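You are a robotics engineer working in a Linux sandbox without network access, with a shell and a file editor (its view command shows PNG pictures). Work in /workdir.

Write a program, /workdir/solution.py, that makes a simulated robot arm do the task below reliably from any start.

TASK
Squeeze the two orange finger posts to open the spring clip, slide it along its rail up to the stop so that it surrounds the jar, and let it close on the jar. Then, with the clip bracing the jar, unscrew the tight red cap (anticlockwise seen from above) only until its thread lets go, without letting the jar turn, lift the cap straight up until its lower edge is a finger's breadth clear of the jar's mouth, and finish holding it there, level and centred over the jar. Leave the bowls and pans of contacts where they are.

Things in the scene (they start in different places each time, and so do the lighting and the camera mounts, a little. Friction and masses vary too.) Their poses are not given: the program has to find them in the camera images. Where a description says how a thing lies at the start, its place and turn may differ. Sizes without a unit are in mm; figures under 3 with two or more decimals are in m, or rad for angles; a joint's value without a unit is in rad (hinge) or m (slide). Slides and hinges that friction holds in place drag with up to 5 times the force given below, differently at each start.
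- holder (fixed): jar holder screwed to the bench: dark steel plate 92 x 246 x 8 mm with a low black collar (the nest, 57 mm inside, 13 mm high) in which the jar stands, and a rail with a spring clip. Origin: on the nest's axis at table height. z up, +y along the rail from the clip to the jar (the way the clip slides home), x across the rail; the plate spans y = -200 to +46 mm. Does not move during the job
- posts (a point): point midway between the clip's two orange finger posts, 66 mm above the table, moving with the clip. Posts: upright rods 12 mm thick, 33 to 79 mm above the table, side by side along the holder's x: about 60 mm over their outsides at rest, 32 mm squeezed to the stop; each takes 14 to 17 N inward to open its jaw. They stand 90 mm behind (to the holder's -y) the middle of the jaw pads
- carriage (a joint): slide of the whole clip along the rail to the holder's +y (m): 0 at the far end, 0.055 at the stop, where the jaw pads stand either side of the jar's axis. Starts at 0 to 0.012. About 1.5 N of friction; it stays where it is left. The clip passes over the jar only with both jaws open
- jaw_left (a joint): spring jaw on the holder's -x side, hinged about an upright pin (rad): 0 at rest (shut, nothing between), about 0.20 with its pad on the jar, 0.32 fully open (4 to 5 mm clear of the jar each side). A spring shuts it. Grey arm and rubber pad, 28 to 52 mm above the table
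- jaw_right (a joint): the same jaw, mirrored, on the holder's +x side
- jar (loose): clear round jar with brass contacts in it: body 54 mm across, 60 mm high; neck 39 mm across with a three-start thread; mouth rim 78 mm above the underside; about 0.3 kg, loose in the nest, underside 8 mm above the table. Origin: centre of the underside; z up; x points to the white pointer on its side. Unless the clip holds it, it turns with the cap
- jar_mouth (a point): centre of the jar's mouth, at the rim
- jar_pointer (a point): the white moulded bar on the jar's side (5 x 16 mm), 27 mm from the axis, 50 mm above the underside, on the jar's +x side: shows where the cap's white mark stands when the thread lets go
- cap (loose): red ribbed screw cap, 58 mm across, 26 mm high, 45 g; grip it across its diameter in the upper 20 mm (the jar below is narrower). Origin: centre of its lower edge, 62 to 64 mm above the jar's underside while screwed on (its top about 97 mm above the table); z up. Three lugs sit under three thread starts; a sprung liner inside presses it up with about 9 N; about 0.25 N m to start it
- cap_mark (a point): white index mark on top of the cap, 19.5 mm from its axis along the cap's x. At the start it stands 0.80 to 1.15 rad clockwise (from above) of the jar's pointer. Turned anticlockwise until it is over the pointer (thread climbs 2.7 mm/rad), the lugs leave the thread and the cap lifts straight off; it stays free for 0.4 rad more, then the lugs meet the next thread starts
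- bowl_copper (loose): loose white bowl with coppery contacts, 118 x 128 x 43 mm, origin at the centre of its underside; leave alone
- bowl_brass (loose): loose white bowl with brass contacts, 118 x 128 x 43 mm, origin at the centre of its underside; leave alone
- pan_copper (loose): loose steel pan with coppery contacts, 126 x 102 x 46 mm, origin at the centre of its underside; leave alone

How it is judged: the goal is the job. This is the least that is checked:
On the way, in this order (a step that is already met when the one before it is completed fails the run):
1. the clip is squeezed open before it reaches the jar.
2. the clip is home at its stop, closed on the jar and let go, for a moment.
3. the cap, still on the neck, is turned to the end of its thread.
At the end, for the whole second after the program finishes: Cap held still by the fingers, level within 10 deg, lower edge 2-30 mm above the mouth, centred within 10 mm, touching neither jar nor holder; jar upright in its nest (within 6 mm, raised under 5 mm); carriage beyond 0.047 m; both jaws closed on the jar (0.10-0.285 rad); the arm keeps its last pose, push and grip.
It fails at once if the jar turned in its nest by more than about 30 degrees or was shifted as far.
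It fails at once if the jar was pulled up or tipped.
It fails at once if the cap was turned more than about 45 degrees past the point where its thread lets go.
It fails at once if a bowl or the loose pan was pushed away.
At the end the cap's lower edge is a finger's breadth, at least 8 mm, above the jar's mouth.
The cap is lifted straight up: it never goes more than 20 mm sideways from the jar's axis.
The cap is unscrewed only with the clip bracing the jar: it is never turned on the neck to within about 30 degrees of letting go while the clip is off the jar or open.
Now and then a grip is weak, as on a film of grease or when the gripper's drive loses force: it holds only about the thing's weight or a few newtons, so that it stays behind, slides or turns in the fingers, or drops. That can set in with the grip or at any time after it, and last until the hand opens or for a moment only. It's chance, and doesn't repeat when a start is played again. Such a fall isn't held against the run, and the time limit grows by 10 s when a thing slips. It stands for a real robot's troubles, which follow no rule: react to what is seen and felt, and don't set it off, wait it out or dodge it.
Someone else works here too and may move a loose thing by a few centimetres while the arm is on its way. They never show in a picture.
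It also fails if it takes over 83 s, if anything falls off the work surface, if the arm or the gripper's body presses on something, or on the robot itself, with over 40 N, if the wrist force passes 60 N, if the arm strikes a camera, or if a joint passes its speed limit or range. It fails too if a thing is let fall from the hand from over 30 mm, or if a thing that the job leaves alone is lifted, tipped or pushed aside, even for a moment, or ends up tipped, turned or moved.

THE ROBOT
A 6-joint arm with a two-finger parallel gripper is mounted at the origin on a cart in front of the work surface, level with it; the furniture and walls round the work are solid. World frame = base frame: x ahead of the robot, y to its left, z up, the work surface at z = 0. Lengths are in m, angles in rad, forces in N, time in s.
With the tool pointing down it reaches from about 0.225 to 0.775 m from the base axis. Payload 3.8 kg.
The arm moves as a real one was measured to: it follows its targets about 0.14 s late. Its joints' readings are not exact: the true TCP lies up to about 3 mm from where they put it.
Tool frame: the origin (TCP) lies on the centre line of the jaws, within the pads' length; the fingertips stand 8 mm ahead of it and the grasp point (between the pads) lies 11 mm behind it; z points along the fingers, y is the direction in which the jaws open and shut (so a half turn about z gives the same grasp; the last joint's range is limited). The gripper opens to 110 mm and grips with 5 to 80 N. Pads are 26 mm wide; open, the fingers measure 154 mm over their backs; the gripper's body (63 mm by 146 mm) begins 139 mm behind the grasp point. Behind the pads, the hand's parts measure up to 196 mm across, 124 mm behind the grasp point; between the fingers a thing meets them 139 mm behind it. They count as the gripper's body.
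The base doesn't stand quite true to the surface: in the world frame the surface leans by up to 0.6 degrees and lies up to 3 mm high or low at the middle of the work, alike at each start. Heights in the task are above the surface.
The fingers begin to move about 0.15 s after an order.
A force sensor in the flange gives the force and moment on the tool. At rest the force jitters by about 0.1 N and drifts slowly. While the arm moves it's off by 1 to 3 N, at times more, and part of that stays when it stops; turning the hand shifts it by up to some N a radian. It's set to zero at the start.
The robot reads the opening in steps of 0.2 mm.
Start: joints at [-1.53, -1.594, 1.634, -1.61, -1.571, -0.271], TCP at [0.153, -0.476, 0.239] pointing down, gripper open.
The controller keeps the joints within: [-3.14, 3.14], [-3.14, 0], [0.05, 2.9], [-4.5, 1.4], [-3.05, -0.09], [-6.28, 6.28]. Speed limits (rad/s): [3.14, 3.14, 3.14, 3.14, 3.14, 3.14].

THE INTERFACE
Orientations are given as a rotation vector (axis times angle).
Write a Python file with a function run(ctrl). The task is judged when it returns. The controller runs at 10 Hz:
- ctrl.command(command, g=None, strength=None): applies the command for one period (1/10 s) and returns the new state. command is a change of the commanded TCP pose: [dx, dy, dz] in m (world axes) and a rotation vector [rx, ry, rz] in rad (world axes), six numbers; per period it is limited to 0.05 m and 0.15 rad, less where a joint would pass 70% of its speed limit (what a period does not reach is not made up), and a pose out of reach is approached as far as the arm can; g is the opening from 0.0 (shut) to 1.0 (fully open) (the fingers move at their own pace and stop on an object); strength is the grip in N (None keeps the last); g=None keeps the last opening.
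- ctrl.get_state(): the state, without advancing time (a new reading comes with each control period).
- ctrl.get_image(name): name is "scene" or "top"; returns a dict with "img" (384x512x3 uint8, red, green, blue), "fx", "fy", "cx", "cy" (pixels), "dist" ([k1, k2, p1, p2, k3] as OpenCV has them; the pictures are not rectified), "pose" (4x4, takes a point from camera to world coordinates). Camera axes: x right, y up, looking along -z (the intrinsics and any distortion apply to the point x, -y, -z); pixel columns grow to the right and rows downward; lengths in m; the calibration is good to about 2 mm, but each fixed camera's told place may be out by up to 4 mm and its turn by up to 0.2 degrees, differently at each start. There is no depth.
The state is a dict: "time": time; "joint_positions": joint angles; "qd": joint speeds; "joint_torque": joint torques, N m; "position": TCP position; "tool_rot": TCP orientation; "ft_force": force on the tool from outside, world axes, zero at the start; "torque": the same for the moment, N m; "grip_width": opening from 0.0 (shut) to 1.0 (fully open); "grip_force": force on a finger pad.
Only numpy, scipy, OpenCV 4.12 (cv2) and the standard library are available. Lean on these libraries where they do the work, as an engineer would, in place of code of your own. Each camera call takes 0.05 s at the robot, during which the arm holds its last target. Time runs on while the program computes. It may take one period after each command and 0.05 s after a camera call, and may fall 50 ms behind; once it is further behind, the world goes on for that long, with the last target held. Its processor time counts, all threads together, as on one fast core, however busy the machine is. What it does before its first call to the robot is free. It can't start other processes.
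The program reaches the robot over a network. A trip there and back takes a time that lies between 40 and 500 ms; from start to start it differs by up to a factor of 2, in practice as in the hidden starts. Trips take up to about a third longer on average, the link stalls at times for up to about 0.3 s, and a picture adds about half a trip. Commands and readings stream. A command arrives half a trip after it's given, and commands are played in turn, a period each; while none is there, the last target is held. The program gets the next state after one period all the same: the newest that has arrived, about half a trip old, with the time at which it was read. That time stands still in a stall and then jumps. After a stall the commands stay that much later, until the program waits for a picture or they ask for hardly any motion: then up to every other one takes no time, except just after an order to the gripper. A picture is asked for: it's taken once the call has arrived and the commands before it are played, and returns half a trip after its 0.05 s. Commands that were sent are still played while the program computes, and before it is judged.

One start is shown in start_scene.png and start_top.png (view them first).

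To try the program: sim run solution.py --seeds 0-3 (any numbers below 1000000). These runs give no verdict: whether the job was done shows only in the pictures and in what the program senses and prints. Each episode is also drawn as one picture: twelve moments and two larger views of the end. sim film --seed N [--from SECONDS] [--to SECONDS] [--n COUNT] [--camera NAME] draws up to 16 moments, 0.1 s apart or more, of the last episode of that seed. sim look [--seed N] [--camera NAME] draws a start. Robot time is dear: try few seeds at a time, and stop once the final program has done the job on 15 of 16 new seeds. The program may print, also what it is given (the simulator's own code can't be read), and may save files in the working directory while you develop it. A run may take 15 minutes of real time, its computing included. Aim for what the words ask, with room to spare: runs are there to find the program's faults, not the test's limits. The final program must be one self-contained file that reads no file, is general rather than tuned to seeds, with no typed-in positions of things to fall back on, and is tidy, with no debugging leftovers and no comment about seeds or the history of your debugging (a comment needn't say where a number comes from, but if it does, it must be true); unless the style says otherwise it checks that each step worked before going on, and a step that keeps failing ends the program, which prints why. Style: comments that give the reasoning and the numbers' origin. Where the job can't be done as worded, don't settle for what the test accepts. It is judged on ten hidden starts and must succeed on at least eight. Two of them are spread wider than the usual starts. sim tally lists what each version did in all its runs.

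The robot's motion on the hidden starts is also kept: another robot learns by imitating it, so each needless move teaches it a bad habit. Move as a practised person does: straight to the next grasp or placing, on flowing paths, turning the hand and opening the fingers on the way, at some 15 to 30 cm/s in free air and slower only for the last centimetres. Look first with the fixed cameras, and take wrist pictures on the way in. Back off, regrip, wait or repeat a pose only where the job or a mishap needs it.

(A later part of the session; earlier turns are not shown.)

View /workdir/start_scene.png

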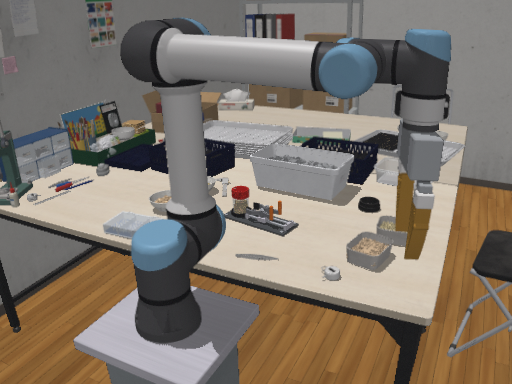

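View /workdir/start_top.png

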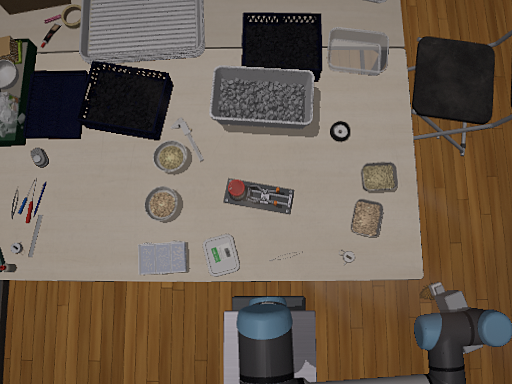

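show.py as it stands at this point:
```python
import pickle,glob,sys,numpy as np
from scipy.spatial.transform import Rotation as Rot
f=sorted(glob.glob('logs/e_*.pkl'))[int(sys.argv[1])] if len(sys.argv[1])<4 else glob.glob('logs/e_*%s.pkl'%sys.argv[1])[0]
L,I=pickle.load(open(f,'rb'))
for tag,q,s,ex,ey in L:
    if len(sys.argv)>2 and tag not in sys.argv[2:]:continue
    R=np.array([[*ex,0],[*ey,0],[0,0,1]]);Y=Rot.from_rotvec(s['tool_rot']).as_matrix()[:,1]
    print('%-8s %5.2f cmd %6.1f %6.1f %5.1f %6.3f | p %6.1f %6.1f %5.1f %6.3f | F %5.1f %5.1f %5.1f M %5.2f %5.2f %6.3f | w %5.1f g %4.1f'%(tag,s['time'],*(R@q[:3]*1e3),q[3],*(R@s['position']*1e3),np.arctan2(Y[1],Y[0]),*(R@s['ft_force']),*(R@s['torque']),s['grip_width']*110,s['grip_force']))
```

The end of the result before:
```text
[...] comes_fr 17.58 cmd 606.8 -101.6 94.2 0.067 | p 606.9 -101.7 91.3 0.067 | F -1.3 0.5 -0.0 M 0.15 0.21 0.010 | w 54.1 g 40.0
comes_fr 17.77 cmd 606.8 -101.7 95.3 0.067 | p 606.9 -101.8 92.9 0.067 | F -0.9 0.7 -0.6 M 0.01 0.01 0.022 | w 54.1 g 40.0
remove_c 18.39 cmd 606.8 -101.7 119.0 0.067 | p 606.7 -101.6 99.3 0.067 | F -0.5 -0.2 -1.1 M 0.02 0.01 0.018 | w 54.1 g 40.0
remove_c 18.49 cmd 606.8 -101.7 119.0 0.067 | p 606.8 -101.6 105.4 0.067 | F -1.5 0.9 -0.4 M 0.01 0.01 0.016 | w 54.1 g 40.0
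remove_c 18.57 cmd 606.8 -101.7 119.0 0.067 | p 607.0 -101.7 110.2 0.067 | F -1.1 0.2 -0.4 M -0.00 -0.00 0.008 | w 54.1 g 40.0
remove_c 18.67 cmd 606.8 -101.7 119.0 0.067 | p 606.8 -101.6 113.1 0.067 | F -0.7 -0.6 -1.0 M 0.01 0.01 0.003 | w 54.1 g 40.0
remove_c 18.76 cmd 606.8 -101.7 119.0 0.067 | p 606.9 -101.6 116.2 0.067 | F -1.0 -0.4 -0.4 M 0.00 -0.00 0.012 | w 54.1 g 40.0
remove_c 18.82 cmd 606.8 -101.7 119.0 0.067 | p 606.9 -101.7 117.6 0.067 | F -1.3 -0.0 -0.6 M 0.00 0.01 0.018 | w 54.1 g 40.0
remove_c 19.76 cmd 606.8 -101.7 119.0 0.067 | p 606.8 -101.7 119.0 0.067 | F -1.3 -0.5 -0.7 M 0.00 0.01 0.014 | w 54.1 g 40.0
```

```bash
cd /workdir; for l in 901017 561283; do python3 show.py $l squeeze_ slide_ho move_to_ glide| tail -n +29| sed 's/  */ /g'; echo; done;  for l in 059742 414772; do python3 show.py $l unscrew comes_fr| awk '{print $12,$15,$16,$17,$21}' | tr '\n' ';'; echo; done
```

```text
squeeze_ 3.90 cmd 551.7 156.2 66.0 -0.351 | p 549.2 150.1 107.6 -0.299 | F 5.7 -0.4 -1.3 M 0.11 -0.22 -0.004 | w 83.9 g 0.0
squeeze_ 3.99 cmd 551.7 156.2 66.0 -0.351 | p 550.8 153.9 94.5 -0.316 | F 4.6 0.5 0.6 M 0.05 -0.18 -0.008 | w 83.9 g 0.0
squeeze_ 4.12 cmd 551.7 156.2 66.0 -0.351 | p 551.5 155.8 80.2 -0.334 | F 6.4 -1.4 -0.5 M 0.00 -0.21 -0.004 | w 83.9 g 0.0
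squeeze_ 4.17 cmd 551.7 156.2 66.0 -0.351 | p 551.6 156.0 76.0 -0.339 | F 5.2 -1.4 -0.6 M -0.00 -0.18 -0.005 | w 83.9 g 0.0
squeeze_ 4.26 cmd 551.7 156.2 66.0 -0.351 | p 551.6 156.2 70.3 -0.346 | F 6.5 -1.4 -0.2 M -0.03 -0.20 -0.008 | w 83.9 g 0.0
squeeze_ 4.42 cmd 551.7 156.2 66.0 -0.351 | p 551.7 156.2 66.5 -0.350 | F 4.9 -0.7 -0.6 M -0.03 -0.17 -0.006 | w 80.9 g 0.0
squeeze_ 4.47 cmd 551.7 156.2 66.0 -0.351 | p 551.7 156.2 66.2 -0.350 | F 5.3 -0.9 -0.7 M -0.03 -0.20 0.006 | w 67.1 g 0.0
squeeze_ 4.57 cmd 551.7 156.2 66.0 -0.351 | p 551.3 155.7 65.9 -0.351 | F -14.2 -5.8 6.4 M -1.56 6.81 -0.123 | w 30.1 g 28.1
squeeze_ 4.69 cmd 548.7 156.2 66.0 -0.351 | p 550.0 155.8 65.6 -0.351 | F -13.5 -5.5 10.8 M -1.48 6.01 -0.096 | w 28.3 g 26.0
squeeze_ 4.80 cmd 548.2 156.2 66.0 -0.351 | p 550.0 155.8 65.7 -0.351 | F -13.3 -5.2 10.6 M -1.47 6.01 -0.096 | w 28.1 g 26.0
squeeze_ 4.90 cmd 548.4 156.2 66.0 -0.351 | p 550.0 155.8 65.7 -0.351 | F -13.4 -5.2 10.5 M -1.47 6.01 -0.100 | w 28.1 g 26.0
squeeze_ 4.97 cmd 548.4 156.2 66.0 -0.351 | p 550.0 155.8 65.6 -0.351 | F -13.4 -5.5 10.4 M -1.47 6.01 -0.101 | w 28.1 g 26.0
squeeze_ 5.03 cmd 548.3 156.2 66.0 -0.351 | p 550.0 155.8 65.6 -0.351 | F -13.4 -5.4 10.6 M -1.48 6.00 -0.094 | w 28.1 g 26.0
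squeeze_ 5.22 cmd 548.3 156.2 66.0 -0.351 | p 548.7 155.9 65.7 -0.351 | F -4.5 -5.1 6.3 M -1.23 3.19 -0.158 | w 26.8 g 26.0
squeeze_ 5.26 cmd 548.1 156.2 66.0 -0.351 | p 548.5 155.9 65.8 -0.351 | F -0.6 -4.6 3.0 M -1.10 1.89 -0.180 | w 26.8 g 26.0
slide_ho 5.36 cmd 548.1 157.2 66.0 -0.351 | p 548.2 155.9 65.9 -0.351 | F 3.5 -3.5 0.1 M -0.91 0.48 -0.181 | w 26.8 g 26.0
slide_ho 5.50 cmd 548.0 159.9 66.0 -0.351 | p 548.2 155.8 65.9 -0.351 | F 4.1 -3.5 -0.6 M -0.86 0.28 -0.185 | w 26.8 g 26.0
slide_ho 5.53 cmd 547.4 164.0 66.0 -0.351 | p 548.2 155.9 65.9 -0.351 | F 4.4 -3.7 -0.4 M -0.87 0.28 -0.178 | w 26.8 g 26.0
slide_ho 5.62 cmd 546.8 168.9 66.0 -0.351 | p 548.2 155.8 65.9 -0.351 | F 4.3 -3.2 -0.3 M -0.85 0.24 -0.180 | w 26.8 g 26.0
slide_ho 5.83 cmd 546.2 174.5 66.0 -0.351 | p 548.2 155.9 65.9 -0.351 | F 5.3 -4.1 -0.9 M -1.06 -0.05 -0.183 | w 26.8 g 26.0
slide_ho 5.92 cmd 545.6 180.3 66.0 -0.351 | p 548.2 156.3 65.9 -0.351 | F 6.0 -6.0 -0.6 M -1.61 -0.09 -0.176 | w 26.8 g 26.0
slide_ho 5.96 cmd 545.0 185.8 66.0 -0.351 | p 548.1 156.8 66.0 -0.351 | F 5.9 -5.8 -0.9 M -1.60 -0.15 -0.172 | w 26.8 g 26.0
slide_ho 6.12 cmd 544.4 190.8 66.0 -0.351 | p 547.9 161.6 66.0 -0.352 | F 9.0 -5.9 -3.5 M -1.64 -1.32 -0.201 | w 26.8 g 26.0
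slide_ho 6.22 cmd 543.8 194.9 66.0 -0.351 | p 547.6 165.7 66.0 -0.352 | F 12.9 -7.2 -5.3 M -1.66 -2.39 -0.201 | w 26.8 g 26.0
slide_ho 6.32 cmd 543.2 197.6 66.0 -0.351 | p 547.4 170.8 66.0 -0.352 | F 15.4 -6.4 -7.3 M -1.65 -3.53 -0.218 | w 26.8 g 26.0
slide_ho 6.38 cmd 542.6 198.5 66.0 -0.351 | p 547.2 174.0 66.1 -0.352 | F 18.7 -5.7 -9.6 M -1.65 -4.26 -0.225 | w 26.8 g 26.0
slide_ho 6.50 cmd 542.0 198.5 66.0 -0.351 | p 546.9 180.9 66.1 -0.352 | F 21.9 -6.4 -12.4 M -1.65 -5.72 -0.225 | w 26.8 g 26.0
slide_ho 6.61 cmd 541.8 198.5 66.0 -0.351 | p 546.6 186.5 66.1 -0.352 | F 24.8 -5.7 -14.3 M -1.60 -6.50 -0.251 | w 27.3 g 26.0
slide_ho 6.71 cmd 543.1 198.5 66.0 -0.351 | p 546.1 190.8 66.1 -0.352 | F 26.3 -5.1 -14.3 M -1.56 -6.79 -0.267 | w 27.9 g 26.0
slide_ho 6.83 cmd 544.4 198.5 66.0 -0.351 | p 545.5 194.8 66.1 -0.352 | F 27.4 -5.3 -15.1 M -1.54 -7.14 -0.277 | w 29.0 g 26.0
slide_ho 6.88 cmd 545.5 198.5 66.0 -0.351 | p 545.2 196.0 66.1 -0.352 | F 27.7 -5.0 -15.0 M -1.53 -7.33 -0.304 | w 29.4 g 26.0
slide_ho 6.98 cmd 545.8 199.0 66.0 -0.351 | p 544.7 197.1 66.2 -0.352 | F 28.4 -5.4 -15.6 M -1.54 -7.64 -0.322 | w 30.3 g 26.0
slide_ho 7.11 cmd 545.6 200.0 66.0 -0.351 | p 544.3 197.4 66.2 -0.352 | F 28.9 -5.5 -16.4 M -1.55 -7.87 -0.334 | w 31.0 g 26.0
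slide_ho 7.19 cmd 545.0 200.4 66.0 -0.351 | p 544.5 197.4 66.2 -0.352 | F 28.5 -5.3 -15.7 M -1.55 -7.57 -0.305 | w 30.7 g 26.0
slide_ho 7.31 cmd 545.0 200.4 66.0 -0.351 | p 545.5 197.4 66.1 -0.352 | F 26.6 -5.6 -14.7 M -1.55 -6.79 -0.214 | w 29.0 g 26.0
slide_ho 7.40 cmd 545.8 200.4 66.0 -0.351 | p 546.4 197.5 66.1 -0.352 | F 24.6 -5.8 -12.9 M -1.56 -6.22 -0.152 | w 27.5 g 26.0
slide_ho 7.45 cmd 546.6 200.5 66.0 -0.351 | p 546.8 197.6 66.1 -0.352 | F 24.2 -5.8 -12.8 M -1.58 -5.98 -0.131 | w 26.8 g 26.1
slide_ho 7.62 cmd 547.0 200.6 66.0 -0.351 | p 546.9 198.1 66.0 -0.352 | F 19.6 -9.9 -9.6 M -3.13 -4.58 -0.126 | w 26.8 g 26.0
slide_ho 7.72 cmd 547.0 201.1 66.0 -0.351 | p 546.9 198.3 66.1 -0.352 | F 21.0 -12.3 -10.1 M -3.87 -5.06 -0.128 | w 26.8 g 26.0
move_to_ 7.80 cmd 547.0 201.1 66.0 -0.351 | p 546.9 198.3 66.1 -0.352 | F 19.8 -12.7 -9.1 M -4.16 -4.56 -0.112 | w 26.8 g 26.0
move_to_ 7.90 cmd 547.0 201.1 66.0 -0.351 | p 547.2 198.3 66.0 -0.352 | F 15.4 -13.8 -6.1 M -4.48 -3.19 -0.112 | w 26.8 g 26.0
move_to_ 8.03 cmd 547.0 201.1 66.0 -0.351 | p 547.4 198.3 66.0 -0.352 | F 11.6 -15.4 -3.4 M -4.85 -1.91 -0.084 | w 26.8 g 26.0
move_to_ 8.12 cmd 547.0 201.1 66.0 -0.351 | p 547.5 198.4 66.0 -0.352 | F 9.7 -16.8 -1.9 M -5.42 -1.38 -0.079 | w 26.8 g 26.0
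move_to_ 8.21 cmd 547.0 201.1 66.0 -0.351 | p 547.6 198.5 66.0 -0.352 | F 9.2 -18.0 -1.2 M -5.79 -1.17 -0.079 | w 26.8 g 26.0
glide 8.31 cmd 547.0 201.2 68.4 -0.365 | p 547.4 198.8 66.0 -0.352 | F 6.0 -16.0 0.8 M -5.01 -0.31 -0.069 | w 33.6 g 16.0
glide 8.41 cmd 547.0 201.4 73.7 -0.405 | p 547.3 199.4 65.9 -0.352 | F 5.8 -4.7 -0.4 M -1.06 -0.38 -0.021 | w 41.6 g 1.3
glide 8.52 cmd 547.0 202.4 82.0 -0.467 | p 547.0 201.0 65.9 -0.351 | F 5.6 -1.0 -0.4 M -0.02 -0.20 -0.003 | w 57.1 g 0.0
glide 8.61 cmd 547.0 205.1 93.0 -0.549 | p 547.0 201.1 66.0 -0.351 | F 5.7 -1.1 -0.2 M -0.02 -0.20 -0.007 | w 79.6 g 0.0
glide 8.67 cmd 547.0 210.9 106.1 -0.647 | p 547.0 201.1 66.0 -0.351 | F 5.7 -1.2 -0.3 M -0.03 -0.19 -0.006 | w 82.6 g 0.0
glide 8.82 cmd 547.0 221.2 119.1 -0.758 | p 547.0 201.1 67.3 -0.359 | F 5.0 -0.6 -1.5 M -0.02 -0.18 0.005 | w 83.9 g 0.0
glide 8.92 cmd 547.0 234.0 127.9 -0.879 | p 546.9 201.3 71.0 -0.386 | F 5.4 -1.5 -0.3 M -0.06 -0.20 0.000 | w 83.9 g 0.0
glide 9.02 cmd 547.0 247.8 131.8 -1.006 | p 546.9 201.9 77.5 -0.435 | F 5.6 -1.8 -1.0 M -0.09 -0.20 0.003 | w 83.9 g 0.0
glide 9.11 cmd 547.0 260.7 131.0 -1.136 | p 547.0 203.6 85.9 -0.497 | F 6.0 -2.8 -1.0 M -0.14 -0.23 -0.001 | w 83.9 g 0.0
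glide 9.22 cmd 547.0 271.4 126.4 -1.266 | p 547.1 208.0 98.5 -0.591 | F 6.8 -4.3 -1.6 M -0.19 -0.23 -0.009 | w 83.9 g 0.0
glide 9.32 cmd 547.0 279.1 119.6 -1.394 | p 547.3 216.5 112.1 -0.703 | F 8.6 -3.1 -0.3 M -0.19 -0.28 -0.031 | w 83.9 g 0.0
glide 9.42 cmd 547.0 284.1 112.0 -1.514 | p 547.3 226.7 121.8 -0.807 | F 8.8 -4.6 1.1 M -0.19 -0.30 -0.029 | w 83.9 g 0.0
glide 9.52 cmd 547.0 286.9 104.8 -1.625 | p 547.4 239.5 128.6 -0.930 | F 8.1 -4.9 0.1 M -0.17 -0.29 -0.033 | w 83.9 g 0.0
glide 9.55 cmd 547.0 288.5 98.6 -1.723 | p 547.4 243.9 129.8 -0.972 | F 9.3 -4.8 -0.1 M -0.16 -0.29 -0.028 | w 83.9 g 0.0
glide 9.65 cmd 547.0 289.2 93.5 -1.805 | p 547.3 256.8 130.4 -1.100 | F 10.9 -6.9 1.0 M -0.18 -0.32 -0.039 | w 83.9 g 0.0
glide 9.80 cmd 547.0 289.5 89.7 -1.868 | p 547.2 272.4 124.4 -1.293 | F 10.3 -6.9 0.8 M -0.17 -0.36 -0.068 | w 83.9 g 0.0
glide 9.93 cmd 547.0 289.5 87.3 -1.907 | p 547.1 280.9 115.9 -1.448 | F 9.9 -8.3 -0.6 M -0.25 -0.33 -0.079 | w 83.9 g 0.0
glide 10.03 cmd 547.0 289.5 86.0 -1.921 | p 547.0 285.0 108.7 -1.563 | F 9.1 -8.2 -1.8 M -0.28 -0.32 -0.089 | w 83.9 g 0.0
glide 17.29 cmd 547.7 290.2 99.5 -0.630 | p 547.7 290.0 93.6 -0.630 | F 7.6 -2.8 -0.9 M -0.08 -0.26 -0.012 | w 54.1 g 40.0
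glide 17.36 cmd 547.7 290.2 106.5 -0.630 | p 547.7 290.1 93.7 -0.630 | F 7.4 -2.8 -1.1 M -0.08 -0.26 -0.014 | w 54.1 g 40.0
glide 17.43 cmd 547.7 290.2 113.1 -0.630 | p 547.7 290.1 94.0 -0.630 | F 7.4 -2.8 -1.2 M -0.08 -0.25 -0.013 | w 54.1 g 40.0
glide 17.58 cmd 547.7 290.2 117.4 -0.630 | p 547.7 290.1 94.9 -0.630 | F 7.2 -2.9 -1.8 M -0.11 -0.25 -0.018 | w 54.1 g 40.0
glide 17.68 cmd 547.7 290.2 119.0 -0.630 | p 547.7 290.1 95.7 -0.630 | F 6.8 -2.7 -2.0 M -0.08 -0.25 -0.011 | w 54.1 g 40.0

glide 3.98 cmd 603.0 -244.0 95.7 0.488 | p 507.3 -278.9 165.1 0.457 | F 0.7 1.5 -0.1 M 0.03 -0.04 -0.015 | w 83.9 g 0.0
glide 4.05 cmd 604.5 -243.4 83.4 0.491 | p 524.6 -272.7 159.4 0.462 | F 1.7 1.1 0.8 M 0.01 -0.03 -0.014 | w 83.9 g 0.0
glide 4.15 cmd 604.8 -243.3 74.4 0.493 | p 549.1 -263.9 149.5 0.468 | F 1.5 -0.2 1.1 M 0.02 -0.08 -0.018 | w 83.9 g 0.0
glide 4.24 cmd 604.9 -243.3 68.6 0.495 | p 568.4 -256.8 138.9 0.474 | F 1.6 0.4 0.2 M 0.04 -0.10 -0.011 | w 83.9 g 0.0
glide 4.38 cmd 604.9 -243.3 66.0 0.495 | p 590.3 -248.8 119.5 0.481 | F 2.6 1.5 1.0 M 0.08 -0.19 -0.008 | w 83.9 g 0.0
squeeze_ 4.48 cmd 604.9 -243.3 66.0 0.495 | p 598.8 -245.6 104.8 0.486 | F 2.4 0.9 0.3 M 0.06 -0.14 -0.035 | w 83.9 g 0.0
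squeeze_ 4.58 cmd 604.9 -243.3 66.0 0.495 | p 602.7 -244.0 91.4 0.489 | F 1.4 0.1 0.6 M 0.04 -0.08 -0.014 | w 83.9 g 0.0
squeeze_ 4.69 cmd 604.9 -243.3 66.0 0.495 | p 604.3 -243.5 80.3 0.492 | F 1.7 -0.5 -0.7 M 0.03 -0.04 -0.028 | w 83.9 g 0.0
squeeze_ 4.78 cmd 604.9 -243.3 66.0 0.495 | p 604.6 -243.3 73.8 0.493 | F 1.7 0.5 0.5 M 0.03 -0.04 -0.024 | w 83.9 g 0.0
squeeze_ 4.81 cmd 604.9 -243.3 66.0 0.495 | p 604.7 -243.3 71.7 0.494 | F 1.7 0.6 0.2 M 0.03 -0.02 -0.028 | w 83.9 g 0.0
squeeze_ 4.91 cmd 604.9 -243.3 66.0 0.495 | p 604.7 -243.2 67.7 0.495 | F 0.9 0.5 -0.4 M 0.01 -0.00 -0.021 | w 83.9 g 0.0
squeeze_ 4.97 cmd 604.9 -243.3 66.0 0.495 | p 604.8 -243.3 66.6 0.495 | F 1.1 -0.0 0.1 M 0.01 -0.01 -0.016 | w 83.9 g 0.0
squeeze_ 5.08 cmd 604.9 -243.3 66.0 0.495 | p 604.9 -243.3 66.1 0.495 | F 10.2 0.3 -1.9 M -0.24 -3.57 -0.060 | w 58.2 g 6.3
squeeze_ 5.28 cmd 604.9 -243.3 66.0 0.495 | p 605.9 -244.1 66.4 0.495 | F 12.2 -5.4 -4.6 M -2.13 -3.47 0.085 | w 26.8 g 26.0
squeeze_ 5.39 cmd 606.5 -243.3 66.0 0.495 | p 605.9 -244.1 66.4 0.495 | F 12.1 -5.5 -4.5 M -2.12 -3.46 0.081 | w 26.8 g 26.0
squeeze_ 5.49 cmd 606.5 -243.3 66.0 0.495 | p 605.9 -244.1 66.4 0.495 | F 12.3 -5.7 -4.6 M -2.11 -3.44 0.078 | w 26.8 g 26.0
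slide_ho 5.56 cmd 606.5 -242.4 66.0 0.495 | p 605.8 -244.1 66.4 0.495 | F 12.2 -5.7 -4.3 M -2.11 -3.45 0.080 | w 26.8 g 26.0
slide_ho 5.66 cmd 606.9 -239.7 66.0 0.495 | p 605.9 -244.1 66.4 0.495 | F 11.9 -5.4 -4.1 M -2.12 -3.45 0.081 | w 26.8 g 26.0
slide_ho 5.78 cmd 607.3 -235.7 66.0 0.495 | p 605.9 -244.1 66.4 0.495 | F 11.8 -5.7 -4.5 M -2.11 -3.35 0.099 | w 26.8 g 26.0
slide_ho 5.88 cmd 607.7 -230.6 66.0 0.495 | p 606.3 -244.1 66.3 0.495 | F 6.0 -4.9 -2.1 M -1.97 -1.56 0.105 | w 26.8 g 26.0
slide_ho 5.98 cmd 608.1 -224.9 66.0 0.495 | p 606.5 -244.2 66.3 0.495 | F 2.1 -4.6 -0.0 M -1.87 -0.46 0.120 | w 26.8 g 26.0
slide_ho 6.08 cmd 608.5 -218.8 66.0 0.495 | p 606.5 -243.9 66.3 0.495 | F 2.2 -6.5 0.1 M -2.28 -0.27 0.114 | w 26.8 g 26.0
slide_ho 6.19 cmd 608.9 -212.7 66.0 0.495 | p 606.6 -242.2 66.2 0.495 | F 0.3 -6.3 -0.0 M -2.33 0.32 0.119 | w 26.8 g 26.0
slide_ho 6.28 cmd 609.3 -207.0 66.0 0.495 | p 606.7 -239.7 66.2 0.494 | F -2.0 -6.8 1.1 M -2.35 1.00 0.123 | w 26.8 g 26.0
slide_ho 6.38 cmd 609.7 -201.9 66.0 0.495 | p 606.8 -235.6 66.1 0.494 | F -4.9 -6.5 2.0 M -2.36 1.89 0.124 | w 26.8 g 26.0
slide_ho 6.48 cmd 610.1 -197.9 66.0 0.495 | p 606.9 -230.0 66.1 0.494 | F -7.0 -7.8 2.8 M -2.38 2.91 0.120 | w 26.8 g 26.0
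slide_ho 6.57 cmd 610.5 -195.2 66.0 0.495 | p 607.0 -225.3 66.1 0.494 | F -9.4 -6.5 4.3 M -2.38 3.71 0.121 | w 26.8 g 26.0
slide_ho 6.64 cmd 610.9 -194.3 66.0 0.495 | p 607.2 -220.9 66.1 0.494 | F -11.9 -7.0 5.5 M -2.37 4.44 0.128 | w 26.8 g 26.0
slide_ho 6.78 cmd 611.3 -194.3 66.0 0.495 | p 607.3 -213.0 66.0 0.494 | F -15.9 -6.2 6.8 M -2.29 5.71 0.134 | w 26.8 g 26.0
slide_ho 6.88 cmd 611.7 -194.3 66.0 0.495 | p 607.4 -208.6 65.9 0.494 | F -16.9 -7.2 7.6 M -2.37 6.19 0.152 | w 26.8 g 26.0
slide_ho 6.97 cmd 612.1 -194.3 66.0 0.495 | p 607.7 -204.1 65.9 0.494 | F -17.9 -6.5 8.2 M -2.34 6.42 0.158 | w 27.5 g 26.0
slide_ho 7.09 cmd 611.6 -194.3 66.0 0.495 | p 608.1 -199.6 65.9 0.494 | F -19.1 -6.7 8.1 M -2.30 6.72 0.191 | w 28.3 g 26.0
slide_ho 7.19 cmd 610.3 -194.3 66.0 0.495 | p 608.4 -197.2 65.9 0.494 | F -20.1 -6.4 8.5 M -2.27 6.99 0.215 | w 28.8 g 26.0
slide_ho 7.29 cmd 608.9 -194.2 66.0 0.495 | p 608.7 -196.1 65.8 0.494 | F -20.8 -7.0 9.0 M -2.25 7.24 0.237 | w 29.4 g 26.0
slide_ho 7.37 cmd 608.3 -193.2 66.0 0.495 | p 609.0 -195.8 65.8 0.494 | F -21.5 -6.8 9.5 M -2.29 7.42 0.254 | w 29.9 g 26.0
slide_ho 7.47 cmd 608.6 -192.8 66.0 0.495 | p 609.3 -195.8 65.8 0.494 | F -22.2 -6.8 9.7 M -2.27 7.68 0.279 | w 30.5 g 26.0
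slide_ho 7.59 cmd 609.0 -192.8 66.0 0.495 | p 609.4 -195.8 65.8 0.494 | F -22.3 -6.5 9.6 M -2.27 7.71 0.271 | w 30.7 g 26.0
slide_ho 7.66 cmd 609.2 -192.8 66.0 0.495 | p 609.2 -195.8 65.8 0.494 | F -21.7 -6.6 9.6 M -2.28 7.46 0.253 | w 30.3 g 26.0
slide_ho 7.76 cmd 609.1 -192.8 66.0 0.495 | p 608.4 -195.7 65.8 0.494 | F -18.9 -7.3 8.9 M -2.27 6.76 0.168 | w 29.0 g 26.0
slide_ho 7.86 cmd 608.5 -192.7 66.0 0.495 | p 607.4 -195.5 65.8 0.494 | F -16.9 -7.0 7.2 M -2.30 6.13 0.102 | w 27.3 g 26.0
slide_ho 7.96 cmd 607.6 -192.5 66.0 0.495 | p 606.9 -194.8 65.9 0.494 | F -13.6 -8.3 5.5 M -2.64 5.06 0.086 | w 26.8 g 26.0
slide_ho 8.08 cmd 607.1 -191.8 66.0 0.495 | p 607.0 -194.7 65.9 0.494 | F -14.2 -10.2 5.9 M -3.27 5.26 0.106 | w 26.8 g 26.0
slide_ho 8.18 cmd 607.3 -191.7 66.0 0.495 | p 607.1 -194.7 65.9 0.494 | F -15.5 -10.5 6.6 M -3.35 5.83 0.106 | w 26.8 g 26.0
move_to_ 8.29 cmd 607.3 -191.7 66.0 0.495 | p 607.0 -194.7 65.9 0.494 | F -15.0 -10.4 6.5 M -3.44 5.50 0.089 | w 26.8 g 26.0
move_to_ 8.37 cmd 607.3 -191.7 66.0 0.495 | p 606.9 -194.7 66.0 0.494 | F -13.5 -11.2 5.6 M -3.65 4.91 0.095 | w 26.8 g 26.0
move_to_ 8.47 cmd 607.3 -191.7 66.0 0.495 | p 606.7 -194.6 66.1 0.494 | F -9.3 -12.4 2.8 M -4.07 3.58 0.092 | w 26.8 g 26.0
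move_to_ 8.57 cmd 607.3 -191.7 66.0 0.495 | p 606.4 -194.4 66.1 0.494 | F -5.7 -14.7 0.3 M -4.87 2.33 0.088 | w 26.8 g 26.0
move_to_ 8.68 cmd 607.3 -191.7 66.0 0.495 | p 606.4 -194.3 66.2 0.494 | F -4.9 -15.3 -0.1 M -5.19 2.09 0.099 | w 26.8 g 26.0
glide 8.78 cmd 607.3 -191.7 68.4 0.481 | p 606.4 -194.3 66.1 0.494 | F -5.0 -15.4 -0.1 M -5.24 2.08 0.097 | w 26.8 g 26.0
glide 8.86 cmd 607.3 -191.4 73.7 0.441 | p 606.9 -193.9 66.2 0.494 | F 0.1 -12.9 -1.9 M -4.30 0.29 0.061 | w 34.0 g 15.9
glide 8.96 cmd 607.3 -190.4 82.0 0.379 | p 607.1 -192.7 66.1 0.494 | F 0.9 1.6 -0.6 M 0.14 -0.01 -0.014 | w 43.4 g 0.0
glide 9.06 cmd 607.3 -187.7 93.0 0.297 | p 607.2 -191.8 66.0 0.495 | F 1.5 0.2 -0.3 M 0.02 -0.01 -0.024 | w 62.6 g 0.0
glide 9.17 cmd 607.3 -181.9 106.1 0.199 | p 607.2 -191.7 66.0 0.495 | F 1.2 -0.1 -0.2 M -0.00 -0.02 -0.029 | w 81.8 g 0.0
glide 9.26 cmd 607.3 -171.6 119.1 0.088 | p 607.2 -191.6 66.6 0.491 | F 1.5 0.6 -0.2 M 0.01 -0.00 -0.026 | w 83.7 g 0.0
glide 9.36 cmd 607.3 -158.8 127.9 -0.033 | p 607.2 -191.5 69.2 0.473 | F 0.6 -0.3 -0.5 M -0.00 -0.01 -0.013 | w 83.9 g 0.0
glide 9.48 cmd 607.3 -145.0 131.8 -0.160 | p 607.2 -190.9 76.2 0.421 | F 1.1 0.2 -1.0 M -0.04 -0.01 -0.011 | w 83.9 g 0.0
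glide 9.57 cmd 607.3 -132.1 131.0 -0.290 | p 607.2 -189.8 83.4 0.367 | F 1.1 0.2 -0.0 M -0.03 -0.00 -0.007 | w 83.9 g 0.0
glide 9.67 cmd 607.3 -121.4 126.4 -0.421 | p 607.2 -186.5 94.3 0.285 | F 0.5 -0.9 -0.9 M -0.06 -0.00 0.001 | w 83.9 g 0.0
glide 9.79 cmd 607.3 -113.7 119.6 -0.548 | p 607.4 -177.9 110.0 0.161 | F -1.1 -1.7 1.4 M -0.10 0.02 0.006 | w 83.9 g 0.0
glide 9.88 cmd 607.3 -108.8 112.0 -0.668 | p 607.4 -169.2 119.4 0.068 | F -1.1 -0.5 1.1 M -0.04 0.03 0.018 | w 83.9 g 0.0
glide 9.97 cmd 607.3 -105.9 104.8 -0.779 | p 607.5 -156.6 127.3 -0.052 | F -2.3 0.5 0.1 M -0.00 0.02 0.022 | w 83.9 g 0.0
glide 10.06 cmd 607.3 -104.4 98.6 -0.877 | p 607.5 -145.6 130.3 -0.157 | F -1.3 0.5 1.1 M 0.02 0.00 0.030 | w 83.9 g 0.0
glide 10.18 cmd 607.3 -103.6 93.5 -0.959 | p 607.5 -130.3 129.1 -0.319 | F -2.8 1.7 2.1 M 0.08 0.02 0.030 | w 83.9 g 0.0
glide 10.28 cmd 607.3 -103.4 89.7 -1.022 | p 607.4 -120.4 124.4 -0.447 | F -3.2 0.1 0.9 M 0.10 0.02 0.040 | w 83.9 g 0.0
glide 10.32 cmd 607.3 -103.3 87.3 -1.062 | p 607.4 -117.1 121.8 -0.500 | F -4.1 -0.1 1.5 M 0.10 0.00 0.033 | w 83.9 g 0.0
glide 10.43 cmd 607.3 -103.3 86.0 -1.076 | p 607.4 -111.1 114.7 -0.622 | F -4.8 2.2 1.1 M 0.09 0.01 0.045 | w 83.9 g 0.0
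glide 17.88 cmd 606.8 -101.7 98.9 0.067 | p 606.8 -101.6 93.1 0.067 | F -0.9 0.4 -0.5 M 0.02 0.01 0.009 | w 54.1 g 40.0
glide 17.99 cmd 606.8 -101.7 106.0 0.067 | p 606.8 -101.6 93.4 0.067 | F -1.1 0.7 -0.8 M 0.02 0.02 0.027 | w 54.1 g 40.0
glide 18.10 cmd 606.8 -101.7 112.9 0.067 | p 606.8 -101.6 93.9 0.067 | F -0.7 0.2 -0.6 M 0.01 0.01 0.016 | w 54.1 g 40.0
glide 18.20 cmd 606.8 -101.7 117.3 0.067 | p 606.8 -101.6 94.4 0.067 | F -1.0 -0.2 -0.4 M 0.01 0.01 0.011 | w 54.1 g 40.0
glide 18.27 cmd 606.8 -101.7 119.0 0.067 | p 606.7 -101.6 95.3 0.067 | F -0.6 -0.1 -0.9 M 0.01 0.01 0.015 | w 54.1 g 40.0

86.1 F -2.3 2.5 -0.32;86.1 F -2.1 2.3 -0.31;86.1 F -2.1 2.3 -0.31;86.1 F -2.6 1.6 -0.15;86.1 F -3.6 -0.3 0.17;86.1 F -4.6 -1.9 0.24;86.2 F -4.0 -0.9 0.10;86.3 F -3.8 -1.1 0.05;86.5 F -3.0 -0.8 -0.03;86.6 F -2.4 -1.2 -0.11;86.6 F -3.0 -1.1 -0.08;86.6 F -3.3 -1.2 -0.10;86.6 F -3.3 -0.8 0.09;86.9 F -3.5 -3.7 0.24;86.9 F -3.7 -2.1 0.19;87.0 F -2.5 -2.5 0.14;87.1 F -2.7 -1.7 0.05;87.2 F -2.9 -2.1 -0.03;87.2 F -2.8 -1.0 -0.07;87.3 F -3.2 -1.9 -0.02;87.4 F -1.5 -2.1 0.02;87.4 F -2.5 -0.7 0.01;87.5 F -2.3 -0.8 0.03;87.6 F -3.0 -0.8 0.09;87.6 F -3.0 -0.8 0.09;87.8 F -2.2 -2.4 0.04;87.9 F -1.9 -2.0 0.04;88.0 F -2.4 -2.6 0.07;88.0 F -2.1 -2.4 0.08;88.1 F -3.0 -2.7 0.02;88.1 F -1.9 -2.9 0.04;88.2 F -1.8 -2.2 0.03;88.2 F -2.4 -2.7 0.02;88.5 F -1.9 -2.4 0.05;88.5 F -2.2 -1.5 0.07;88.7 F -2.2 -1.7 0.11;88.8 F -2.3 -1.8 0.22;88.9 F -2.4 -2.1 0.20;89.0 F -1.9 -1.6 0.18;89.3 F -1.5 -1.5 0.12;89.4 F -1.0 -1.6 0.10;89.5 F -1.8 -2.1 0.08;89.5 F -1.4 -2.1 0.08;89.7 F -0.8 -1.6 0.04;90.6 F -0.9 -0.9 0.02;91.8 F -1.5 -2.1 -0.03;92.7 F -1.2 -1.5 -0.02;
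86.0 F -0.1 -5.8 0.04;86.0 F -0.2 -5.8 0.04;86.0 F -0.4 -6.1 0.04;86.1 F -0.6 -3.9 0.08;86.1 F -0.0 -2.8 0.06;86.2 F 0.8 -2.9 0.03;86.2 F 0.3 -2.6 0.02;86.4 F 0.3 -2.6 0.02;86.5 F -0.3 -3.2 0.03;86.6 F 0.4 -3.2 0.00;86.7 F 0.5 -2.7 -0.02;86.8 F 0.8 -2.4 0.01;86.8 F 0.6 -2.4 -0.00;86.9 F 0.8 -2.4 0.01;87.1 F 0.4 -3.8 0.04;87.1 F 0.7 -3.2 0.02;87.2 F 1.3 -2.6 0.06;87.3 F 0.9 -1.8 0.03;87.5 F 0.7 -2.7 0.05;87.5 F 1.2 -2.1 0.07;87.6 F 1.0 -1.8 0.07;87.7 F 0.4 -2.3 0.03;87.8 F 0.8 -2.6 0.03;87.9 F 1.1 -2.6 0.05;87.9 F 0.4 -2.7 0.07;88.1 F 0.1 -2.2 0.11;88.2 F -0.3 -2.9 0.18;88.2 F 0.4 -2.5 0.19;88.3 F -0.0 -2.7 0.21;88.6 F 0.6 -3.1 0.20;88.9 F 1.5 -2.9 0.00;89.0 F 1.6 -2.0 -0.02;89.0 F 1.7 -2.7 -0.03;89.1 F 0.4 -2.5 -0.04;89.2 F 0.1 -2.6 -0.02;89.3 F 1.0 -2.3 -0.00;89.9 F 0.2 -1.9 0.03;90.7 F 0.5 -1.5 -0.03;91.8 F 0.4 -1.7 -0.00;92.6 F 0.9 -1.4 0.01;
```

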